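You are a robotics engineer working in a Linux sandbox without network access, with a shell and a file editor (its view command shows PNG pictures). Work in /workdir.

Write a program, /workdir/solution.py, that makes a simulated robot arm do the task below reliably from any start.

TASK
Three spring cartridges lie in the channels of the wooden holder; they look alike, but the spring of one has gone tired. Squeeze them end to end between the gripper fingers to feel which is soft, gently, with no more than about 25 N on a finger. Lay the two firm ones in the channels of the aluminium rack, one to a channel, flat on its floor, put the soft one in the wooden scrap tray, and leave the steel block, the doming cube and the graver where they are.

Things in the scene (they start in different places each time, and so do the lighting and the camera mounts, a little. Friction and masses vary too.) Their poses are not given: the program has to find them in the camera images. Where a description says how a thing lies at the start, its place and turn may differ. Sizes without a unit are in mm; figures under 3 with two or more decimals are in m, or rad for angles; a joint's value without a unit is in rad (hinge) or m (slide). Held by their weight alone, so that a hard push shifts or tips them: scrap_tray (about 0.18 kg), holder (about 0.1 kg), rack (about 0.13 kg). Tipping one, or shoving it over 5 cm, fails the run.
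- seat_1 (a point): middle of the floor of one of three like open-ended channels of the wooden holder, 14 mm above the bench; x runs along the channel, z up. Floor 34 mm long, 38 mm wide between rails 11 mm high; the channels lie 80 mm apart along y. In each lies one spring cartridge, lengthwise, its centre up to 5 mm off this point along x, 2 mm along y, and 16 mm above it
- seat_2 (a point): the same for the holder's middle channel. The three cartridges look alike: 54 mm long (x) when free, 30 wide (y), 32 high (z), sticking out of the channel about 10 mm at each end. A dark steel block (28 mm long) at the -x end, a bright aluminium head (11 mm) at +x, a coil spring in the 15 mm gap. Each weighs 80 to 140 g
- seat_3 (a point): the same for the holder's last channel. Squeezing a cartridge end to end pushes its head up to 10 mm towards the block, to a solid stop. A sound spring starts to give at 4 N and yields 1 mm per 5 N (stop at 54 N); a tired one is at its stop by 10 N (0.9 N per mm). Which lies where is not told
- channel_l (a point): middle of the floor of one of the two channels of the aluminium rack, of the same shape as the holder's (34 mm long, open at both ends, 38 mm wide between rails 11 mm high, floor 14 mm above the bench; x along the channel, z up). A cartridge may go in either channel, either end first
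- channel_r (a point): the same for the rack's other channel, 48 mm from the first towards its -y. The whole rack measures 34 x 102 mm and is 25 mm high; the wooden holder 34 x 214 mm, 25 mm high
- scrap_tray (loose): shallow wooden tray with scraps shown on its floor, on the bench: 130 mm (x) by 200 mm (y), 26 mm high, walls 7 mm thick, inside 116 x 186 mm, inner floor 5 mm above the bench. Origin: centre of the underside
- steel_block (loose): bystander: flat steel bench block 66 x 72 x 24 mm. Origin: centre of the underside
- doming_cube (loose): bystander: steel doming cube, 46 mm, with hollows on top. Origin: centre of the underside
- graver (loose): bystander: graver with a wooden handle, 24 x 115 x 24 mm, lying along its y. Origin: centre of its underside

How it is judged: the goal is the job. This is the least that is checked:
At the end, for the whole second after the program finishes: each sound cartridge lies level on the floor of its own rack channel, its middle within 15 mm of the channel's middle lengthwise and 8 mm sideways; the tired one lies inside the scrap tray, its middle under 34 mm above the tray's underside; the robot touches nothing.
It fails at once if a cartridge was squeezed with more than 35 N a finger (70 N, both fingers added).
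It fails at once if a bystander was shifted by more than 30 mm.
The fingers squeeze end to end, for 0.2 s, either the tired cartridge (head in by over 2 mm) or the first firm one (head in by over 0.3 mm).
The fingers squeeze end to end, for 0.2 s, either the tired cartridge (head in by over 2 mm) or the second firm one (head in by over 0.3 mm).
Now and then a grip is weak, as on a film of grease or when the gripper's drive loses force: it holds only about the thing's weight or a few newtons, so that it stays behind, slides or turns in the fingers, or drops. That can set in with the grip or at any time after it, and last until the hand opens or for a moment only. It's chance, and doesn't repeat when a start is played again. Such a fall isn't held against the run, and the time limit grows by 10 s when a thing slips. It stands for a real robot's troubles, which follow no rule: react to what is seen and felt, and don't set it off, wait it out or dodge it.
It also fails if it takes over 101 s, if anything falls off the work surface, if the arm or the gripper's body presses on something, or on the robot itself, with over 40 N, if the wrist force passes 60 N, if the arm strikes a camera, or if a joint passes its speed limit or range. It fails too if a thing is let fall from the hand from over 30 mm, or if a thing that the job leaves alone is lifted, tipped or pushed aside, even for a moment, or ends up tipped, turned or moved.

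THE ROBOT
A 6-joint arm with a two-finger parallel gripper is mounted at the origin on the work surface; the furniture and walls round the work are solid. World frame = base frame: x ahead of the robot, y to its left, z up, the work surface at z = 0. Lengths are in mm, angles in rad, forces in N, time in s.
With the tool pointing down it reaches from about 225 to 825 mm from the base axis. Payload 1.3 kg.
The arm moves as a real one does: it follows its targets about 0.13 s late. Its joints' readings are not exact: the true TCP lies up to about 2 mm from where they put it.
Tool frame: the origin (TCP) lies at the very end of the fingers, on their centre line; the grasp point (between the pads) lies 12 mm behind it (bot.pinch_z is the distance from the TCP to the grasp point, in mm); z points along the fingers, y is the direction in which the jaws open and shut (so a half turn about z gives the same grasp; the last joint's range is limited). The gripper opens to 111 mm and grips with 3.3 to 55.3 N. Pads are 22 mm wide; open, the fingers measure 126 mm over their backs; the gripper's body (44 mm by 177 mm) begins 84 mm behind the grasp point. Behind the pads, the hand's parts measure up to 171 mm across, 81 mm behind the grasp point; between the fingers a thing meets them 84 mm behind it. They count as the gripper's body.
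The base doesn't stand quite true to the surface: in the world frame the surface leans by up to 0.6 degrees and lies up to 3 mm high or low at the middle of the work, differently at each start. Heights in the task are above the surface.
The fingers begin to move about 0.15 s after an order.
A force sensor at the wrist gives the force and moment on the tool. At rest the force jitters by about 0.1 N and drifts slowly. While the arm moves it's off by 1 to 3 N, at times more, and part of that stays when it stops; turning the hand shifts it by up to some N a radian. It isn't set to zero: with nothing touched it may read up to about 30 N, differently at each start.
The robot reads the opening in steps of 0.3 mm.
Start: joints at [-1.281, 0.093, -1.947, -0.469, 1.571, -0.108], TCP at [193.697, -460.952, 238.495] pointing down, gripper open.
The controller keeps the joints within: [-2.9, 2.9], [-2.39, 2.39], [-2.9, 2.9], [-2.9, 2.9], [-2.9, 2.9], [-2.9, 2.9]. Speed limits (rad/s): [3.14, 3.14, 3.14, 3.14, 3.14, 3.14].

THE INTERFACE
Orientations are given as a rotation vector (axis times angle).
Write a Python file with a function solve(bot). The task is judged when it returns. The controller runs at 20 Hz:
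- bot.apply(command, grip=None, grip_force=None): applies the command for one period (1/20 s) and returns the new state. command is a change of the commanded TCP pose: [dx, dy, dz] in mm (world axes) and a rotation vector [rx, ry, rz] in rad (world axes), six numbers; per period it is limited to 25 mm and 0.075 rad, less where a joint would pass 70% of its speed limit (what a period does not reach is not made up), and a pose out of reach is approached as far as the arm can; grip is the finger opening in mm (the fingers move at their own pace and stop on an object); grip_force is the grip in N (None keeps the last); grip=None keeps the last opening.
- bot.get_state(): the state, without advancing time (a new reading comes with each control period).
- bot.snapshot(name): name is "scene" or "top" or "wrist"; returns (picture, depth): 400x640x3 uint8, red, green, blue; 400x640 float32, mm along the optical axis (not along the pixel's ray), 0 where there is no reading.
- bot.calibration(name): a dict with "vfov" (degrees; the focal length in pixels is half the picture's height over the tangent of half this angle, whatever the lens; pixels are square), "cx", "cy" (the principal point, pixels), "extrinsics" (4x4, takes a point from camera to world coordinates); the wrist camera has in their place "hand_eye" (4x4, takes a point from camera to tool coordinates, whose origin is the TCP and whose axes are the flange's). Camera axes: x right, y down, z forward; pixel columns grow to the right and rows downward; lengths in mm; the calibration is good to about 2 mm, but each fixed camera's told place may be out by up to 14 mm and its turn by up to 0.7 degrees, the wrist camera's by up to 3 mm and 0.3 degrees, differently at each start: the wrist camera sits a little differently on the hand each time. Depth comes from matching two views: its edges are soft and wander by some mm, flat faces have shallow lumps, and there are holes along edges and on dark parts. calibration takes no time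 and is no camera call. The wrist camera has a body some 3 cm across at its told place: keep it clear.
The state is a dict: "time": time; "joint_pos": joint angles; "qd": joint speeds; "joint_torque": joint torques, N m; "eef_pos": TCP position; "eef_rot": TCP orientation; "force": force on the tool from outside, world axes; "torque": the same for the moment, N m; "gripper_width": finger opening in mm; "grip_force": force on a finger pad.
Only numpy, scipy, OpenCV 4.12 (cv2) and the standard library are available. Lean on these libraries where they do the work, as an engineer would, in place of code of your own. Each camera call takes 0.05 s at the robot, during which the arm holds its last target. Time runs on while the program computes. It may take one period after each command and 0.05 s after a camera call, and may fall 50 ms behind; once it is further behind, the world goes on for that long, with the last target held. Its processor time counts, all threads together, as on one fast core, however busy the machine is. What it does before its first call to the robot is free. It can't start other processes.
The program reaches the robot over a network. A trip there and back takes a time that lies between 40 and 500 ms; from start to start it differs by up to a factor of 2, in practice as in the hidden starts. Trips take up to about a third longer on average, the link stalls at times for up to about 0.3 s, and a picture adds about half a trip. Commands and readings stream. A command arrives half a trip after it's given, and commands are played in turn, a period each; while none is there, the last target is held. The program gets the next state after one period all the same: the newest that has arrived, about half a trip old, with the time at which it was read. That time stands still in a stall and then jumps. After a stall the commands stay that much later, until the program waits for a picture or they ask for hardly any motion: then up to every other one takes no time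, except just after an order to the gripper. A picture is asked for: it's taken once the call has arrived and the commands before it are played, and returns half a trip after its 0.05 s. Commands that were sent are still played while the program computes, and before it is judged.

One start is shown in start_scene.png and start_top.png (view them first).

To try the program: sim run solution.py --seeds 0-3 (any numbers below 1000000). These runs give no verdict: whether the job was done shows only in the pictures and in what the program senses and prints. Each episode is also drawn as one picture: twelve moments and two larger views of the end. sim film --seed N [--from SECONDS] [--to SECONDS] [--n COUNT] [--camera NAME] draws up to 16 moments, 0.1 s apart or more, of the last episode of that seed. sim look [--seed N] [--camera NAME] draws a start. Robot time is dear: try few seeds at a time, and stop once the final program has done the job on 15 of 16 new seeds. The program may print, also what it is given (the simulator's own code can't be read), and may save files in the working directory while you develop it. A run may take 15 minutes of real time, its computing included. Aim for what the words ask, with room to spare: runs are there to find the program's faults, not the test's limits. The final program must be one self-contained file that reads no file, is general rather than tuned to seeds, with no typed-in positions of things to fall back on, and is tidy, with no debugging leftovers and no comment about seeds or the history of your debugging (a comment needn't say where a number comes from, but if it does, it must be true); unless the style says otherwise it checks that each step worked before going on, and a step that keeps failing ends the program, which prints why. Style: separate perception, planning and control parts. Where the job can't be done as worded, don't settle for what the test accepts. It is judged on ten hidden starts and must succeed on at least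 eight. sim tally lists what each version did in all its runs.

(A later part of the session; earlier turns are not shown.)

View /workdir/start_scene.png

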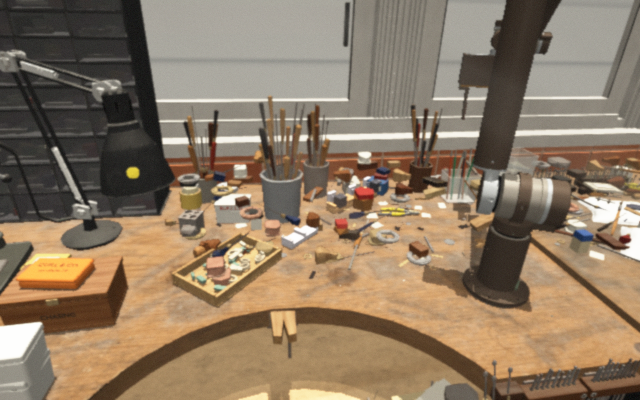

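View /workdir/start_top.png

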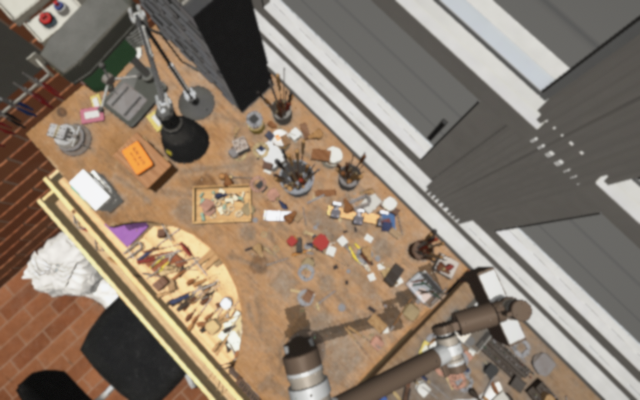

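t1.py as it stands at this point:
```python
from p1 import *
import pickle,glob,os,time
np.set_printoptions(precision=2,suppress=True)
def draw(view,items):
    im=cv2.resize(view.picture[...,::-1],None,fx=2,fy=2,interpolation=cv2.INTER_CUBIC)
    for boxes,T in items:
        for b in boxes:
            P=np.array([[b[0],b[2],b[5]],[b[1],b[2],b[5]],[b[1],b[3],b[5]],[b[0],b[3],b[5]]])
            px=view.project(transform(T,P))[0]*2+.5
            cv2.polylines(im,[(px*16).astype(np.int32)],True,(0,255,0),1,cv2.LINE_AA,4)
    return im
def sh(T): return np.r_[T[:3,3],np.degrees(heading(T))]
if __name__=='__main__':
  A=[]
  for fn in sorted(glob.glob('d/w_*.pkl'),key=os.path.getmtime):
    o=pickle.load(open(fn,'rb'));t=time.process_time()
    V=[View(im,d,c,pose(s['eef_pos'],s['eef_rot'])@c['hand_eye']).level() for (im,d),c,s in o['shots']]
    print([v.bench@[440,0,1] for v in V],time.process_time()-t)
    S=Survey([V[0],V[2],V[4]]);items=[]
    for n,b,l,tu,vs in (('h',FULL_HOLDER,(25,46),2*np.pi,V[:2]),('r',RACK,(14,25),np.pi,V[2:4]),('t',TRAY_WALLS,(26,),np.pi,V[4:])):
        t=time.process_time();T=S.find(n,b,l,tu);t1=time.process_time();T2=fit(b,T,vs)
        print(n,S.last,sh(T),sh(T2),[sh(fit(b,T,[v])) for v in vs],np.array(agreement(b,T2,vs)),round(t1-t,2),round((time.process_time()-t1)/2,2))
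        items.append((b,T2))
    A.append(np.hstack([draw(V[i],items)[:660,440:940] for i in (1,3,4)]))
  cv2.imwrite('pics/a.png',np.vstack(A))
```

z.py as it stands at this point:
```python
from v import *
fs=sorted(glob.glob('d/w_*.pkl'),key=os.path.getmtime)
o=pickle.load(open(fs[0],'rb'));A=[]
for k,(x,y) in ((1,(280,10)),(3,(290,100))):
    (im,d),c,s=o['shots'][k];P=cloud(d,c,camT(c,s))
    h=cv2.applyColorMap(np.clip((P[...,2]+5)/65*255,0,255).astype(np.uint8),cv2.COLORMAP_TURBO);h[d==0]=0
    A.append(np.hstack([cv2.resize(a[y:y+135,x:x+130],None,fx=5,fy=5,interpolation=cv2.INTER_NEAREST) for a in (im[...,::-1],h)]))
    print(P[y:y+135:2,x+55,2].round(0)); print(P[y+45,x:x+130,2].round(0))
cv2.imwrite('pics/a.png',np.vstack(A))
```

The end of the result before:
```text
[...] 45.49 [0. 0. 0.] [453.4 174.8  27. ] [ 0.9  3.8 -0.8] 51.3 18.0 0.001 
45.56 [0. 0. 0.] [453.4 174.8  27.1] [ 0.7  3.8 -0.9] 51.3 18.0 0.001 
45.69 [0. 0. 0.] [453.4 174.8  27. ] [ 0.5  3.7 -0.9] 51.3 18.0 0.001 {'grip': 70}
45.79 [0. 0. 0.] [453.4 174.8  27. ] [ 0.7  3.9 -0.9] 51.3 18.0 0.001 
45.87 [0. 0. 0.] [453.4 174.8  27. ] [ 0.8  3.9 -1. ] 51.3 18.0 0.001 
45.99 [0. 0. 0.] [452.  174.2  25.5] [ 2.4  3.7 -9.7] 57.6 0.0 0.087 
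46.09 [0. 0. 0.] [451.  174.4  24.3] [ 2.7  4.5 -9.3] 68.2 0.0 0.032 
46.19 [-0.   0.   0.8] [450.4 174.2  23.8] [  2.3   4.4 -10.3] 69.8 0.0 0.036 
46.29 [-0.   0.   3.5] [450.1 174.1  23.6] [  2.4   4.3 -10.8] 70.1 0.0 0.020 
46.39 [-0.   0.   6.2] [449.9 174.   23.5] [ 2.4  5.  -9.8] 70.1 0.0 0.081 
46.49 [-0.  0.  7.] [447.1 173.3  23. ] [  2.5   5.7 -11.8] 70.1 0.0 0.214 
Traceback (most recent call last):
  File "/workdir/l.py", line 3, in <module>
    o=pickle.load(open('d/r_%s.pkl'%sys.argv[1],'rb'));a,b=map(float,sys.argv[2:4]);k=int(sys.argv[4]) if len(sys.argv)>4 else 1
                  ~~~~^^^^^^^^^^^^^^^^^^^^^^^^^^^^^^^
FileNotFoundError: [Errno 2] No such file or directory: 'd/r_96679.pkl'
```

```bash
cd /workdir; sim film --seed 1 --from 31.6 --to 32.4 --n 9 --camera wrist; cat > hm.py <<'E'
from t1 import *
o=pickle.load(open('d/r_95980.pkl','rb'))
V=[View(im,d,c,pose(s['eef_pos'],s['eef_rot'])@c['hand_eye']).level() for (im,d),c,s in o['shots'][:7]]
H=np.zeros((250,450))
for v in V:
    ok=np.isfinite(v.depth)&(v.depth>185)
    P=v.points()[ok]
    r=((700-P[:,0])/2).astype(int);q=((450-P[:,1])/2).astype(int);k=(r>=0)&(r<250)&(q>=0)&(q<450)
    np.maximum.at(H,(r[k],q[k]),P[k,2])
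x=cv2.resize(cv2.applyColorMap(np.clip(H/250*255,0,255).astype(np.uint8),cv2.COLORMAP_TURBO),None,fx=4,fy=4,interpolation=0)
for X in range(200,700,50): cv2.line(x,(0,(700-X)*2),(1800,(700-X)*2),(120,120,120));cv2.putText(x,str(X),(0,(700-X)*2),0,.6,(255,255,255))
for Y in range(-400,450,50): cv2.line(x,((450-Y)*2,0),((450-Y)*2,1000),(120,120,120));cv2.putText(x,str(Y),((450-Y)*2,15),0,.6,(255,255,255))
M=ndimage.maximum_filter(H,15)
for r,q in zip(*np.nonzero((M==H)&(H>35))): cv2.putText(x,'%d'%H[r,q],(q*4,r*4),0,.5,(255,255,255),2)
cv2.imwrite('pics/a.png',x)
E
python3 hm.py
```

View /workdir/pics/a.png

```text
picture: /workdir/pics/part_0_1.png
```

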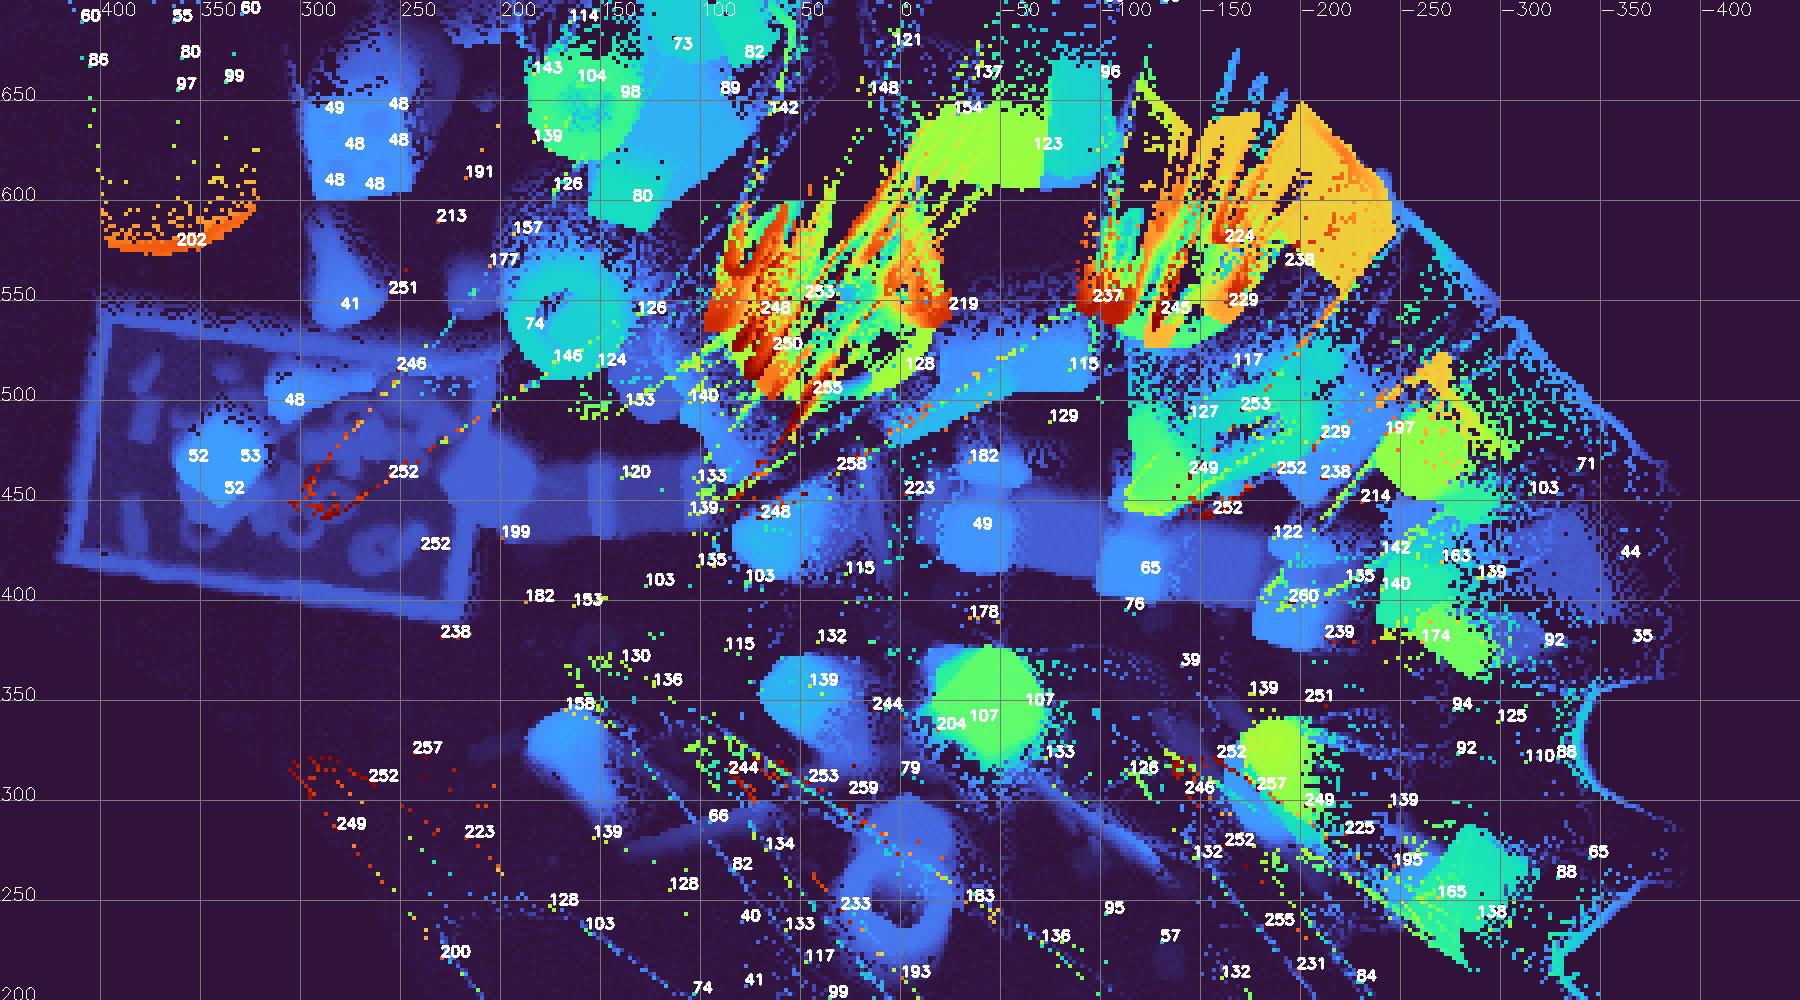

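View /workdir/pics/part_0_1.png

```bash
cd /workdir; sim film --seed 1 --from 22.5 --to 25 --n 16 --camera scene
```

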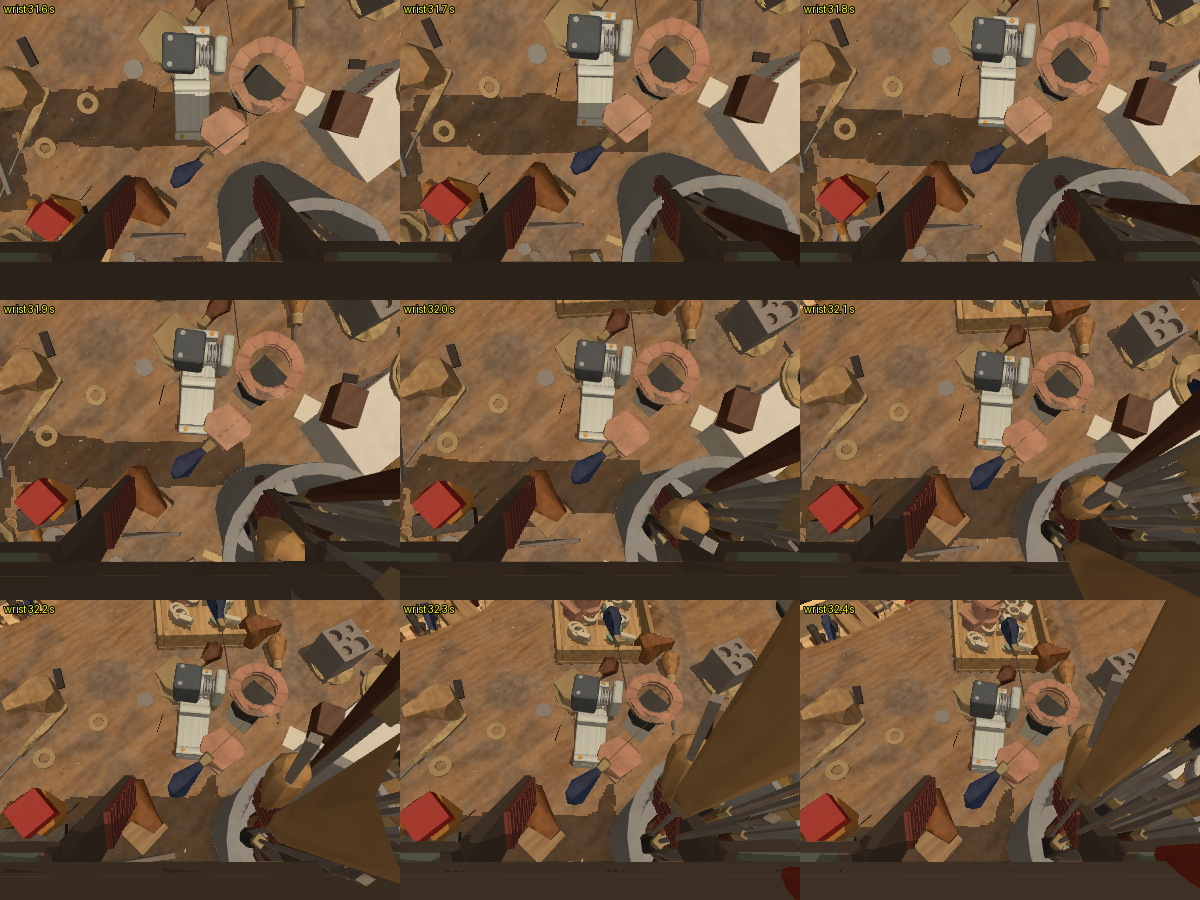

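```text
picture: /workdir/pics/part_1_1.png
```

```bash
cd /workdir; cat > hm2.py <<'E'
from t1 import *
Ps=[];Cs=[]
for fn in sorted(glob.glob('d/w_*.pkl')):
  o=pickle.load(open(fn,'rb'))
  for (im,d),c,s in o['shots']:
    v=View(im,d,c,pose(s['eef_pos'],s['eef_rot'])@c['hand_eye']).level()
    dd=np.nan_to_num(v.depth,nan=0); rough=cv2.dilate(dd,np.ones((3,3)))-cv2.erode(dd,np.ones((3,3)))
    ok=(v.depth>175)&(rough<15)
    Ps.append(v.points()[ok]);Cs.append(im[ok][:,::-1])
P=np.vstack(Ps);C=np.vstack(Cs);A=[]
for z0,z1 in ((60,95),(95,112),(112,130),(130,200)):
    x=np.full((500,1800,3),255,np.uint8)
    k=(P[:,2]>z0)&(P[:,2]<z1);r=((650-P[k,0])*2).astype(int);q=((450-P[k,1])*2).astype(int);j=(r>=0)&(r<500)&(q>=0)&(q<1800)
    x[r[j],q[j]]=C[k][j]*0.8
    for X in range(400,650,50): cv2.line(x,(0,(650-X)*2),(1800,(650-X)*2),(255,160,120));cv2.putText(x,str(X),(0,(650-X)*2),0,.6,(0,0,255))
    for Y in range(-400,450,50): cv2.line(x,((450-Y)*2,0),((450-Y)*2,1000),(255,160,120));cv2.putText(x,str(Y),((450-Y)*2,15),0,.6,(0,0,255))
    cv2.putText(x,'%d-%d'%(z0,z1),(100,300),0,1,(0,0,255));A.append(x)
cv2.imwrite('pics/a.png',np.vstack(A))
k=(np.hypot(P[:,0]-570,P[:,1]+135)<50)&(P[:,0]<535);print(np.histogram(P[k,2],np.arange(90,140,2)))
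k=(P[:,0]>540)&(P[:,0]<590)&(P[:,1]<-200)&(P[:,1]>-260);print(np.histogram(P[k,2],np.arange(0,240,10)))
E
python3 hm2.py
```

View /workdir/pics/a.png

```text
(array([271, 288, 287, 309, 394, 534, 917, 262,   1,   2,   6,  12,  13,
        19,  26,  37,  37,  57,  55,  63,  65,  75,  90,  86]), array([ 90,  92,  94,  96,  98, 100, 102, 104, 106, 108, 110, 112, 114,
       116, 118, 120, 122, 124, 126, 128, 130, 132, 134, 136, 138]))
(array([1418,    0,    0,    0,    0,    0,    0,    0,    0,    0,    0,
        366, 1261, 1122,  809, 1754,    1,    0,    0,    0,    0,    0,
          0]), array([  0,  10,  20,  30,  40,  50,  60,  70,  80,  90, 100, 110, 120,
       130, 140, 150, 160, 170, 180, 190, 200, 210, 220, 230]))
```

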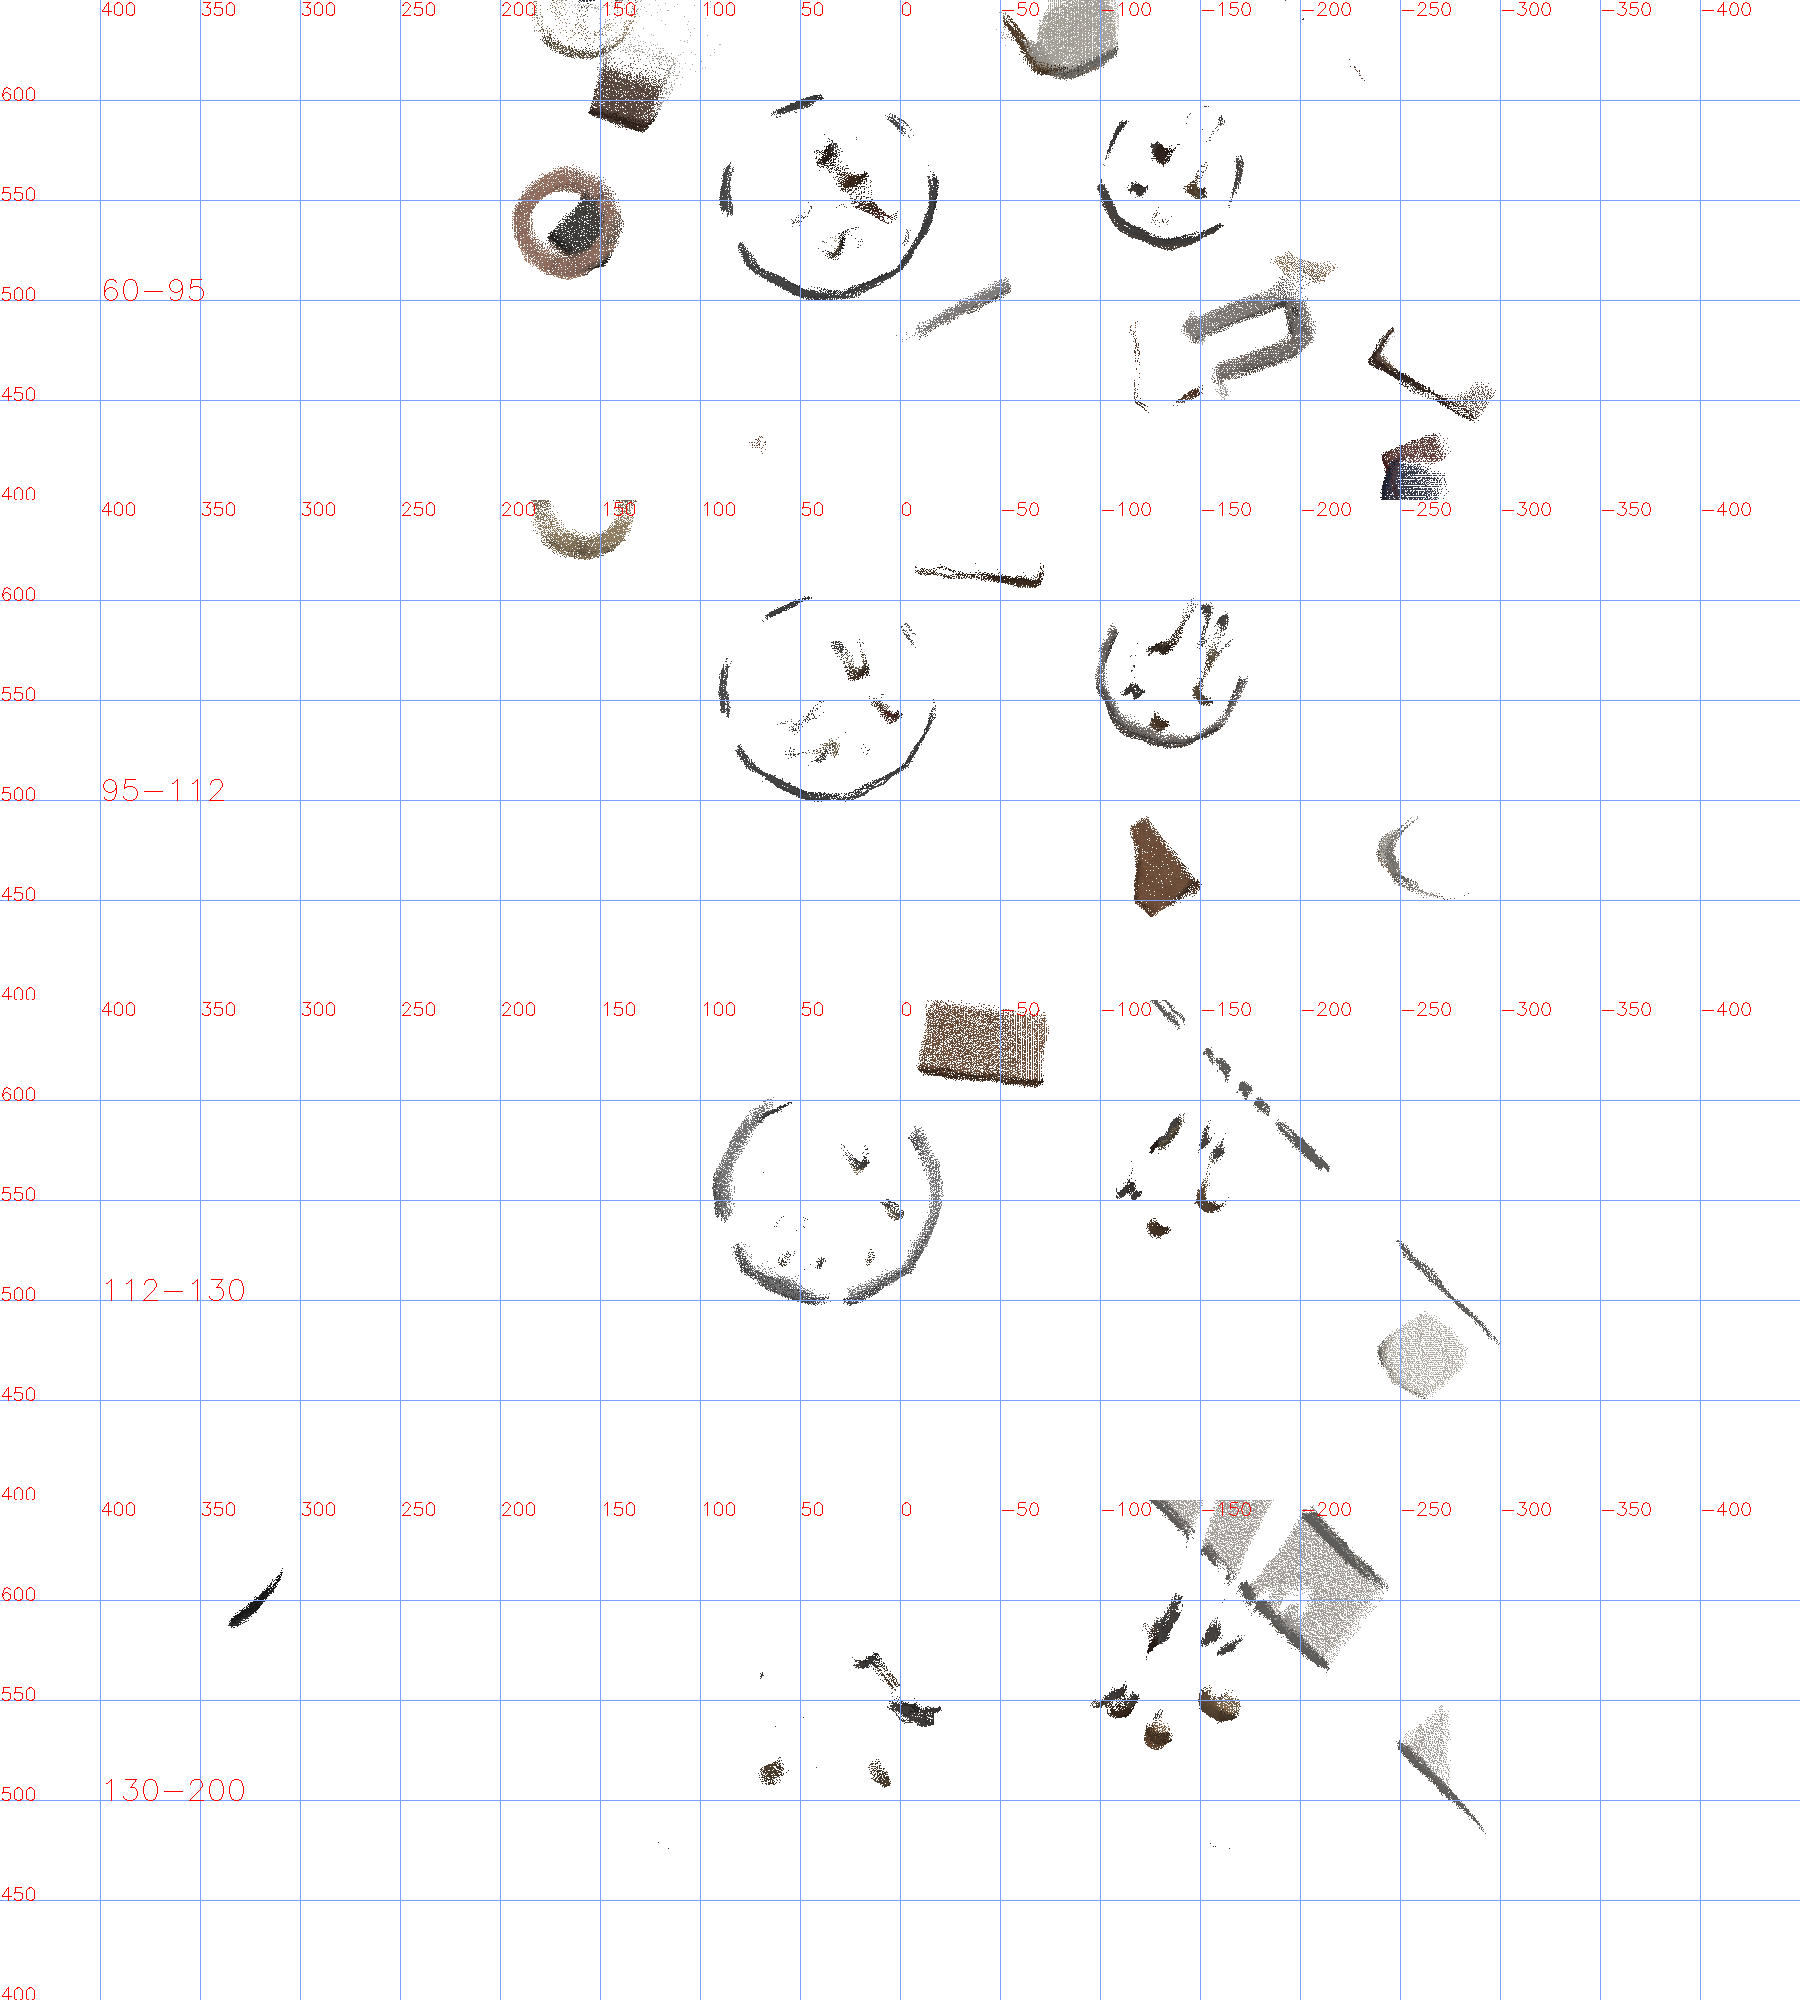

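```bash
cd /workdir; cat > ih.py <<'E'
from t1 import *
o=pickle.load(open('d/r_95980.pkl','rb'));A=[]
for k in (7,10):
    (im,d),c,s=o['shots'][k];v=View(im,d,c,c['hand_eye'])
    P=v.points().reshape(-1,3);P=P[(P[:,1]>-18)&(P[:,1]<-3)&(abs(P[:,0])<30)&(abs(P[:,2]+10)<30)]
    x=np.zeros((600,600,3),np.uint8);x[((P[:,2]+40)*10).astype(int),((P[:,0]+30)*10).astype(int)]=255
    cv2.rectangle(x,(150,155),(450,475),(0,255,0))
    h=cv2.applyColorMap(np.clip((d-130)/70*255,0,255).astype(np.uint8),cv2.COLORMAP_TURBO)
    A.append(np.hstack([cv2.resize(a[170:370,220:420],None,fx=3,fy=3,interpolation=0) for a in (im[...,::-1],h)]+[x]))
cv2.imwrite('pics/a.png',np.vstack(A))
E
python3 ih.py
```

View /workdir/pics/a.png

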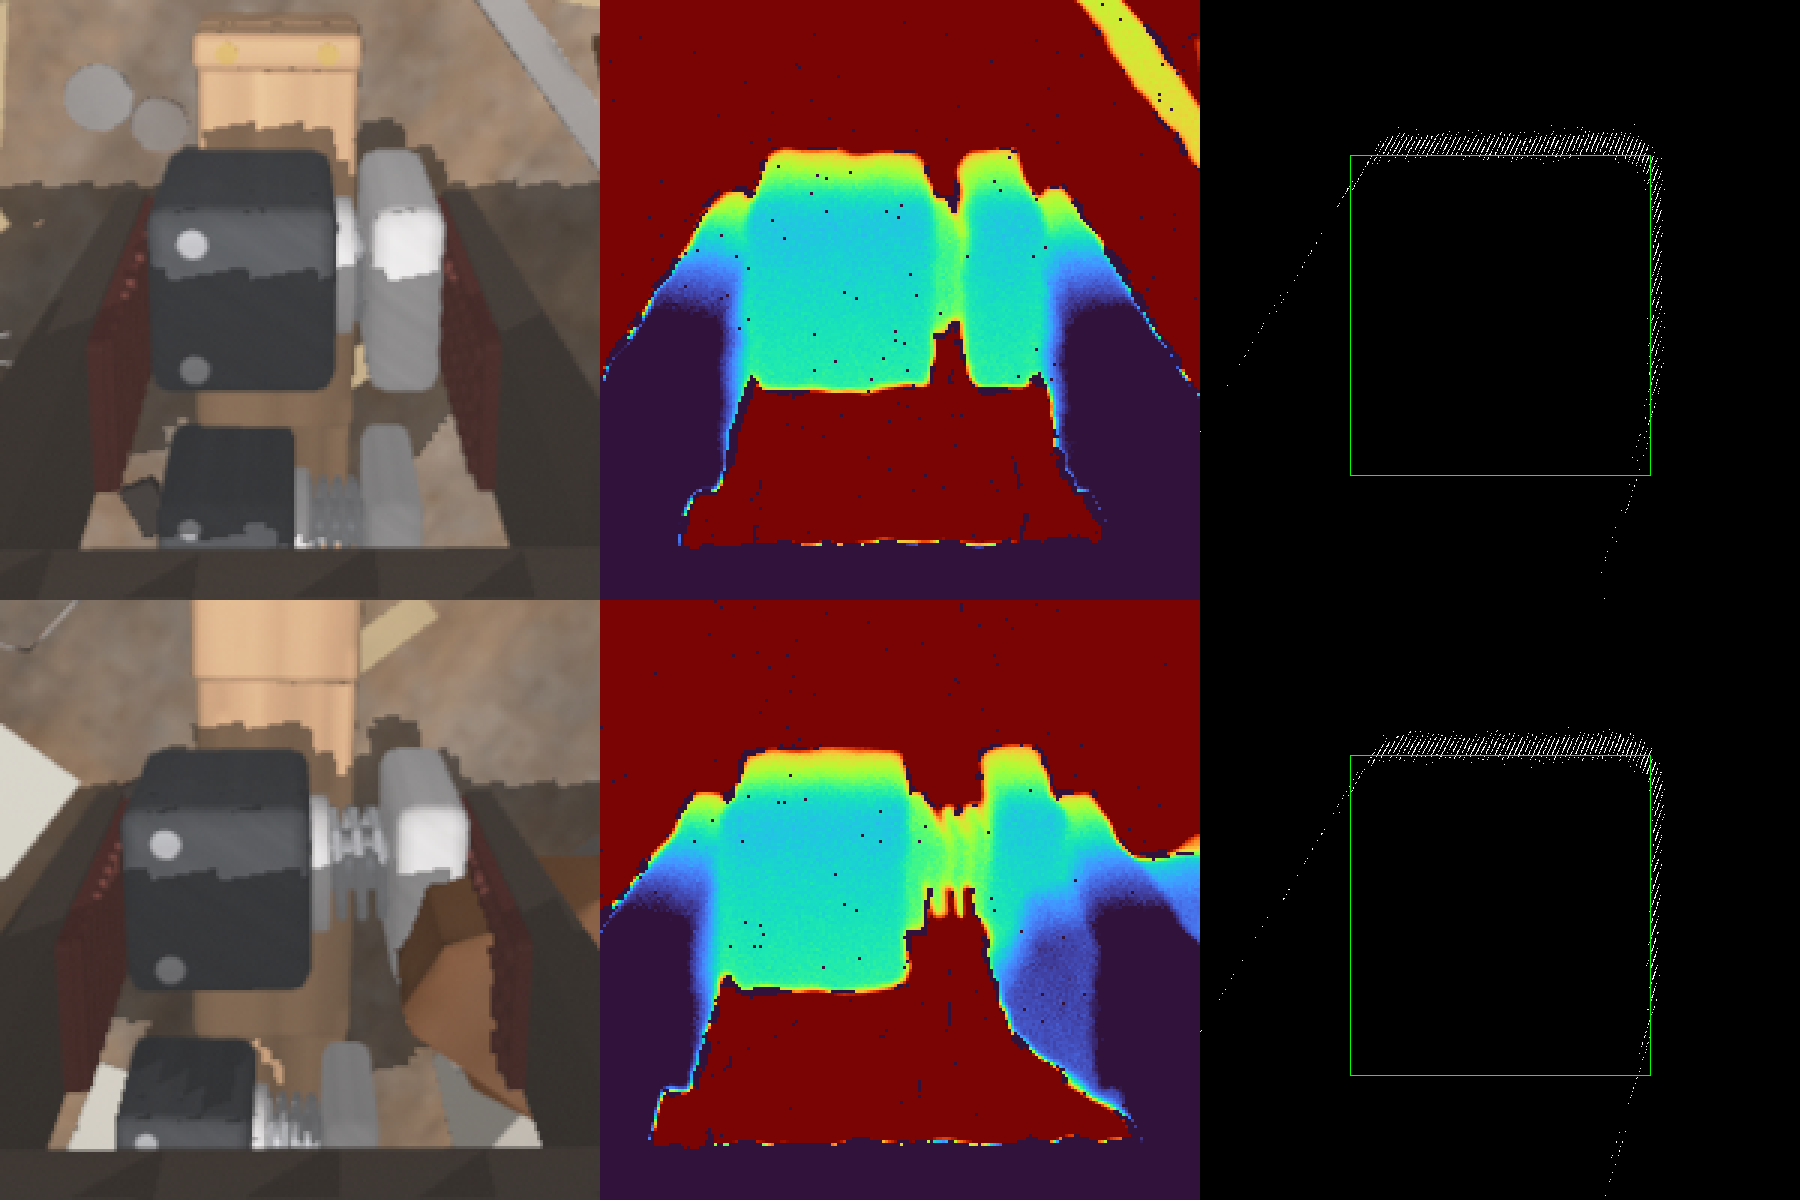

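```bash
cd /workdir; cat > pr.py <<'E'
def solve(bot):
    arm=Arm(bot);x,y,z=arm.target[:3,3];arm.tick(grip=10)
    arm.move(pointing_down((0.85*x,0.85*y,z+80),heading(arm.target)+.5),pointing_down((380,-140,280),np.pi/2));arm.settle();arm.adopt_reading()
    for x,y,z0,z1 in ((480,-235,85,14),(480,-135,50,12),(470,30,50,12)):
        arm.move(pointing_down((x-30,y,140),np.pi/2),pointing_down((x,y,z0),np.pi/2),speed=150,stop=arm.force_guard(8));arm.settle()
        f=arm.state['force'].copy()
        ok=arm.move(pointing_down((x,y,z1),np.pi/2),speed=25,stop=arm.force_guard(4))
        print(x,y,ok,arm.hand[:3,3].round(1),(arm.state['force']-f).round(1))
        arm.move(pointing_down((x,y,100),np.pi/2),pointing_down((x-30,y,140),np.pi/2),speed=150)
E
cat p1.py p2.py pr.py > run.py; sim run run.py --seeds 0
```

```text
seed 0: ran (21.57 s)
  peaks (forces smoothed over 0.04 s; joint_speed as a share of its limit): {'wrist_N': 10.78, 'joint_speed': 0.37}
  printed:
    480 -235 False [ 482.1 -235.3   61. ] [-1.1  0.5  4.5]
    480 -135 True [ 480.  -134.8   13.8] [ 0.7 -0.2  0.1]
    470 30 True [470.1  30.   14.9] [0.3 1.  0. ]
seed 0 drawn, picture: /workdir/pics/film_10_0.png
1 run
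```

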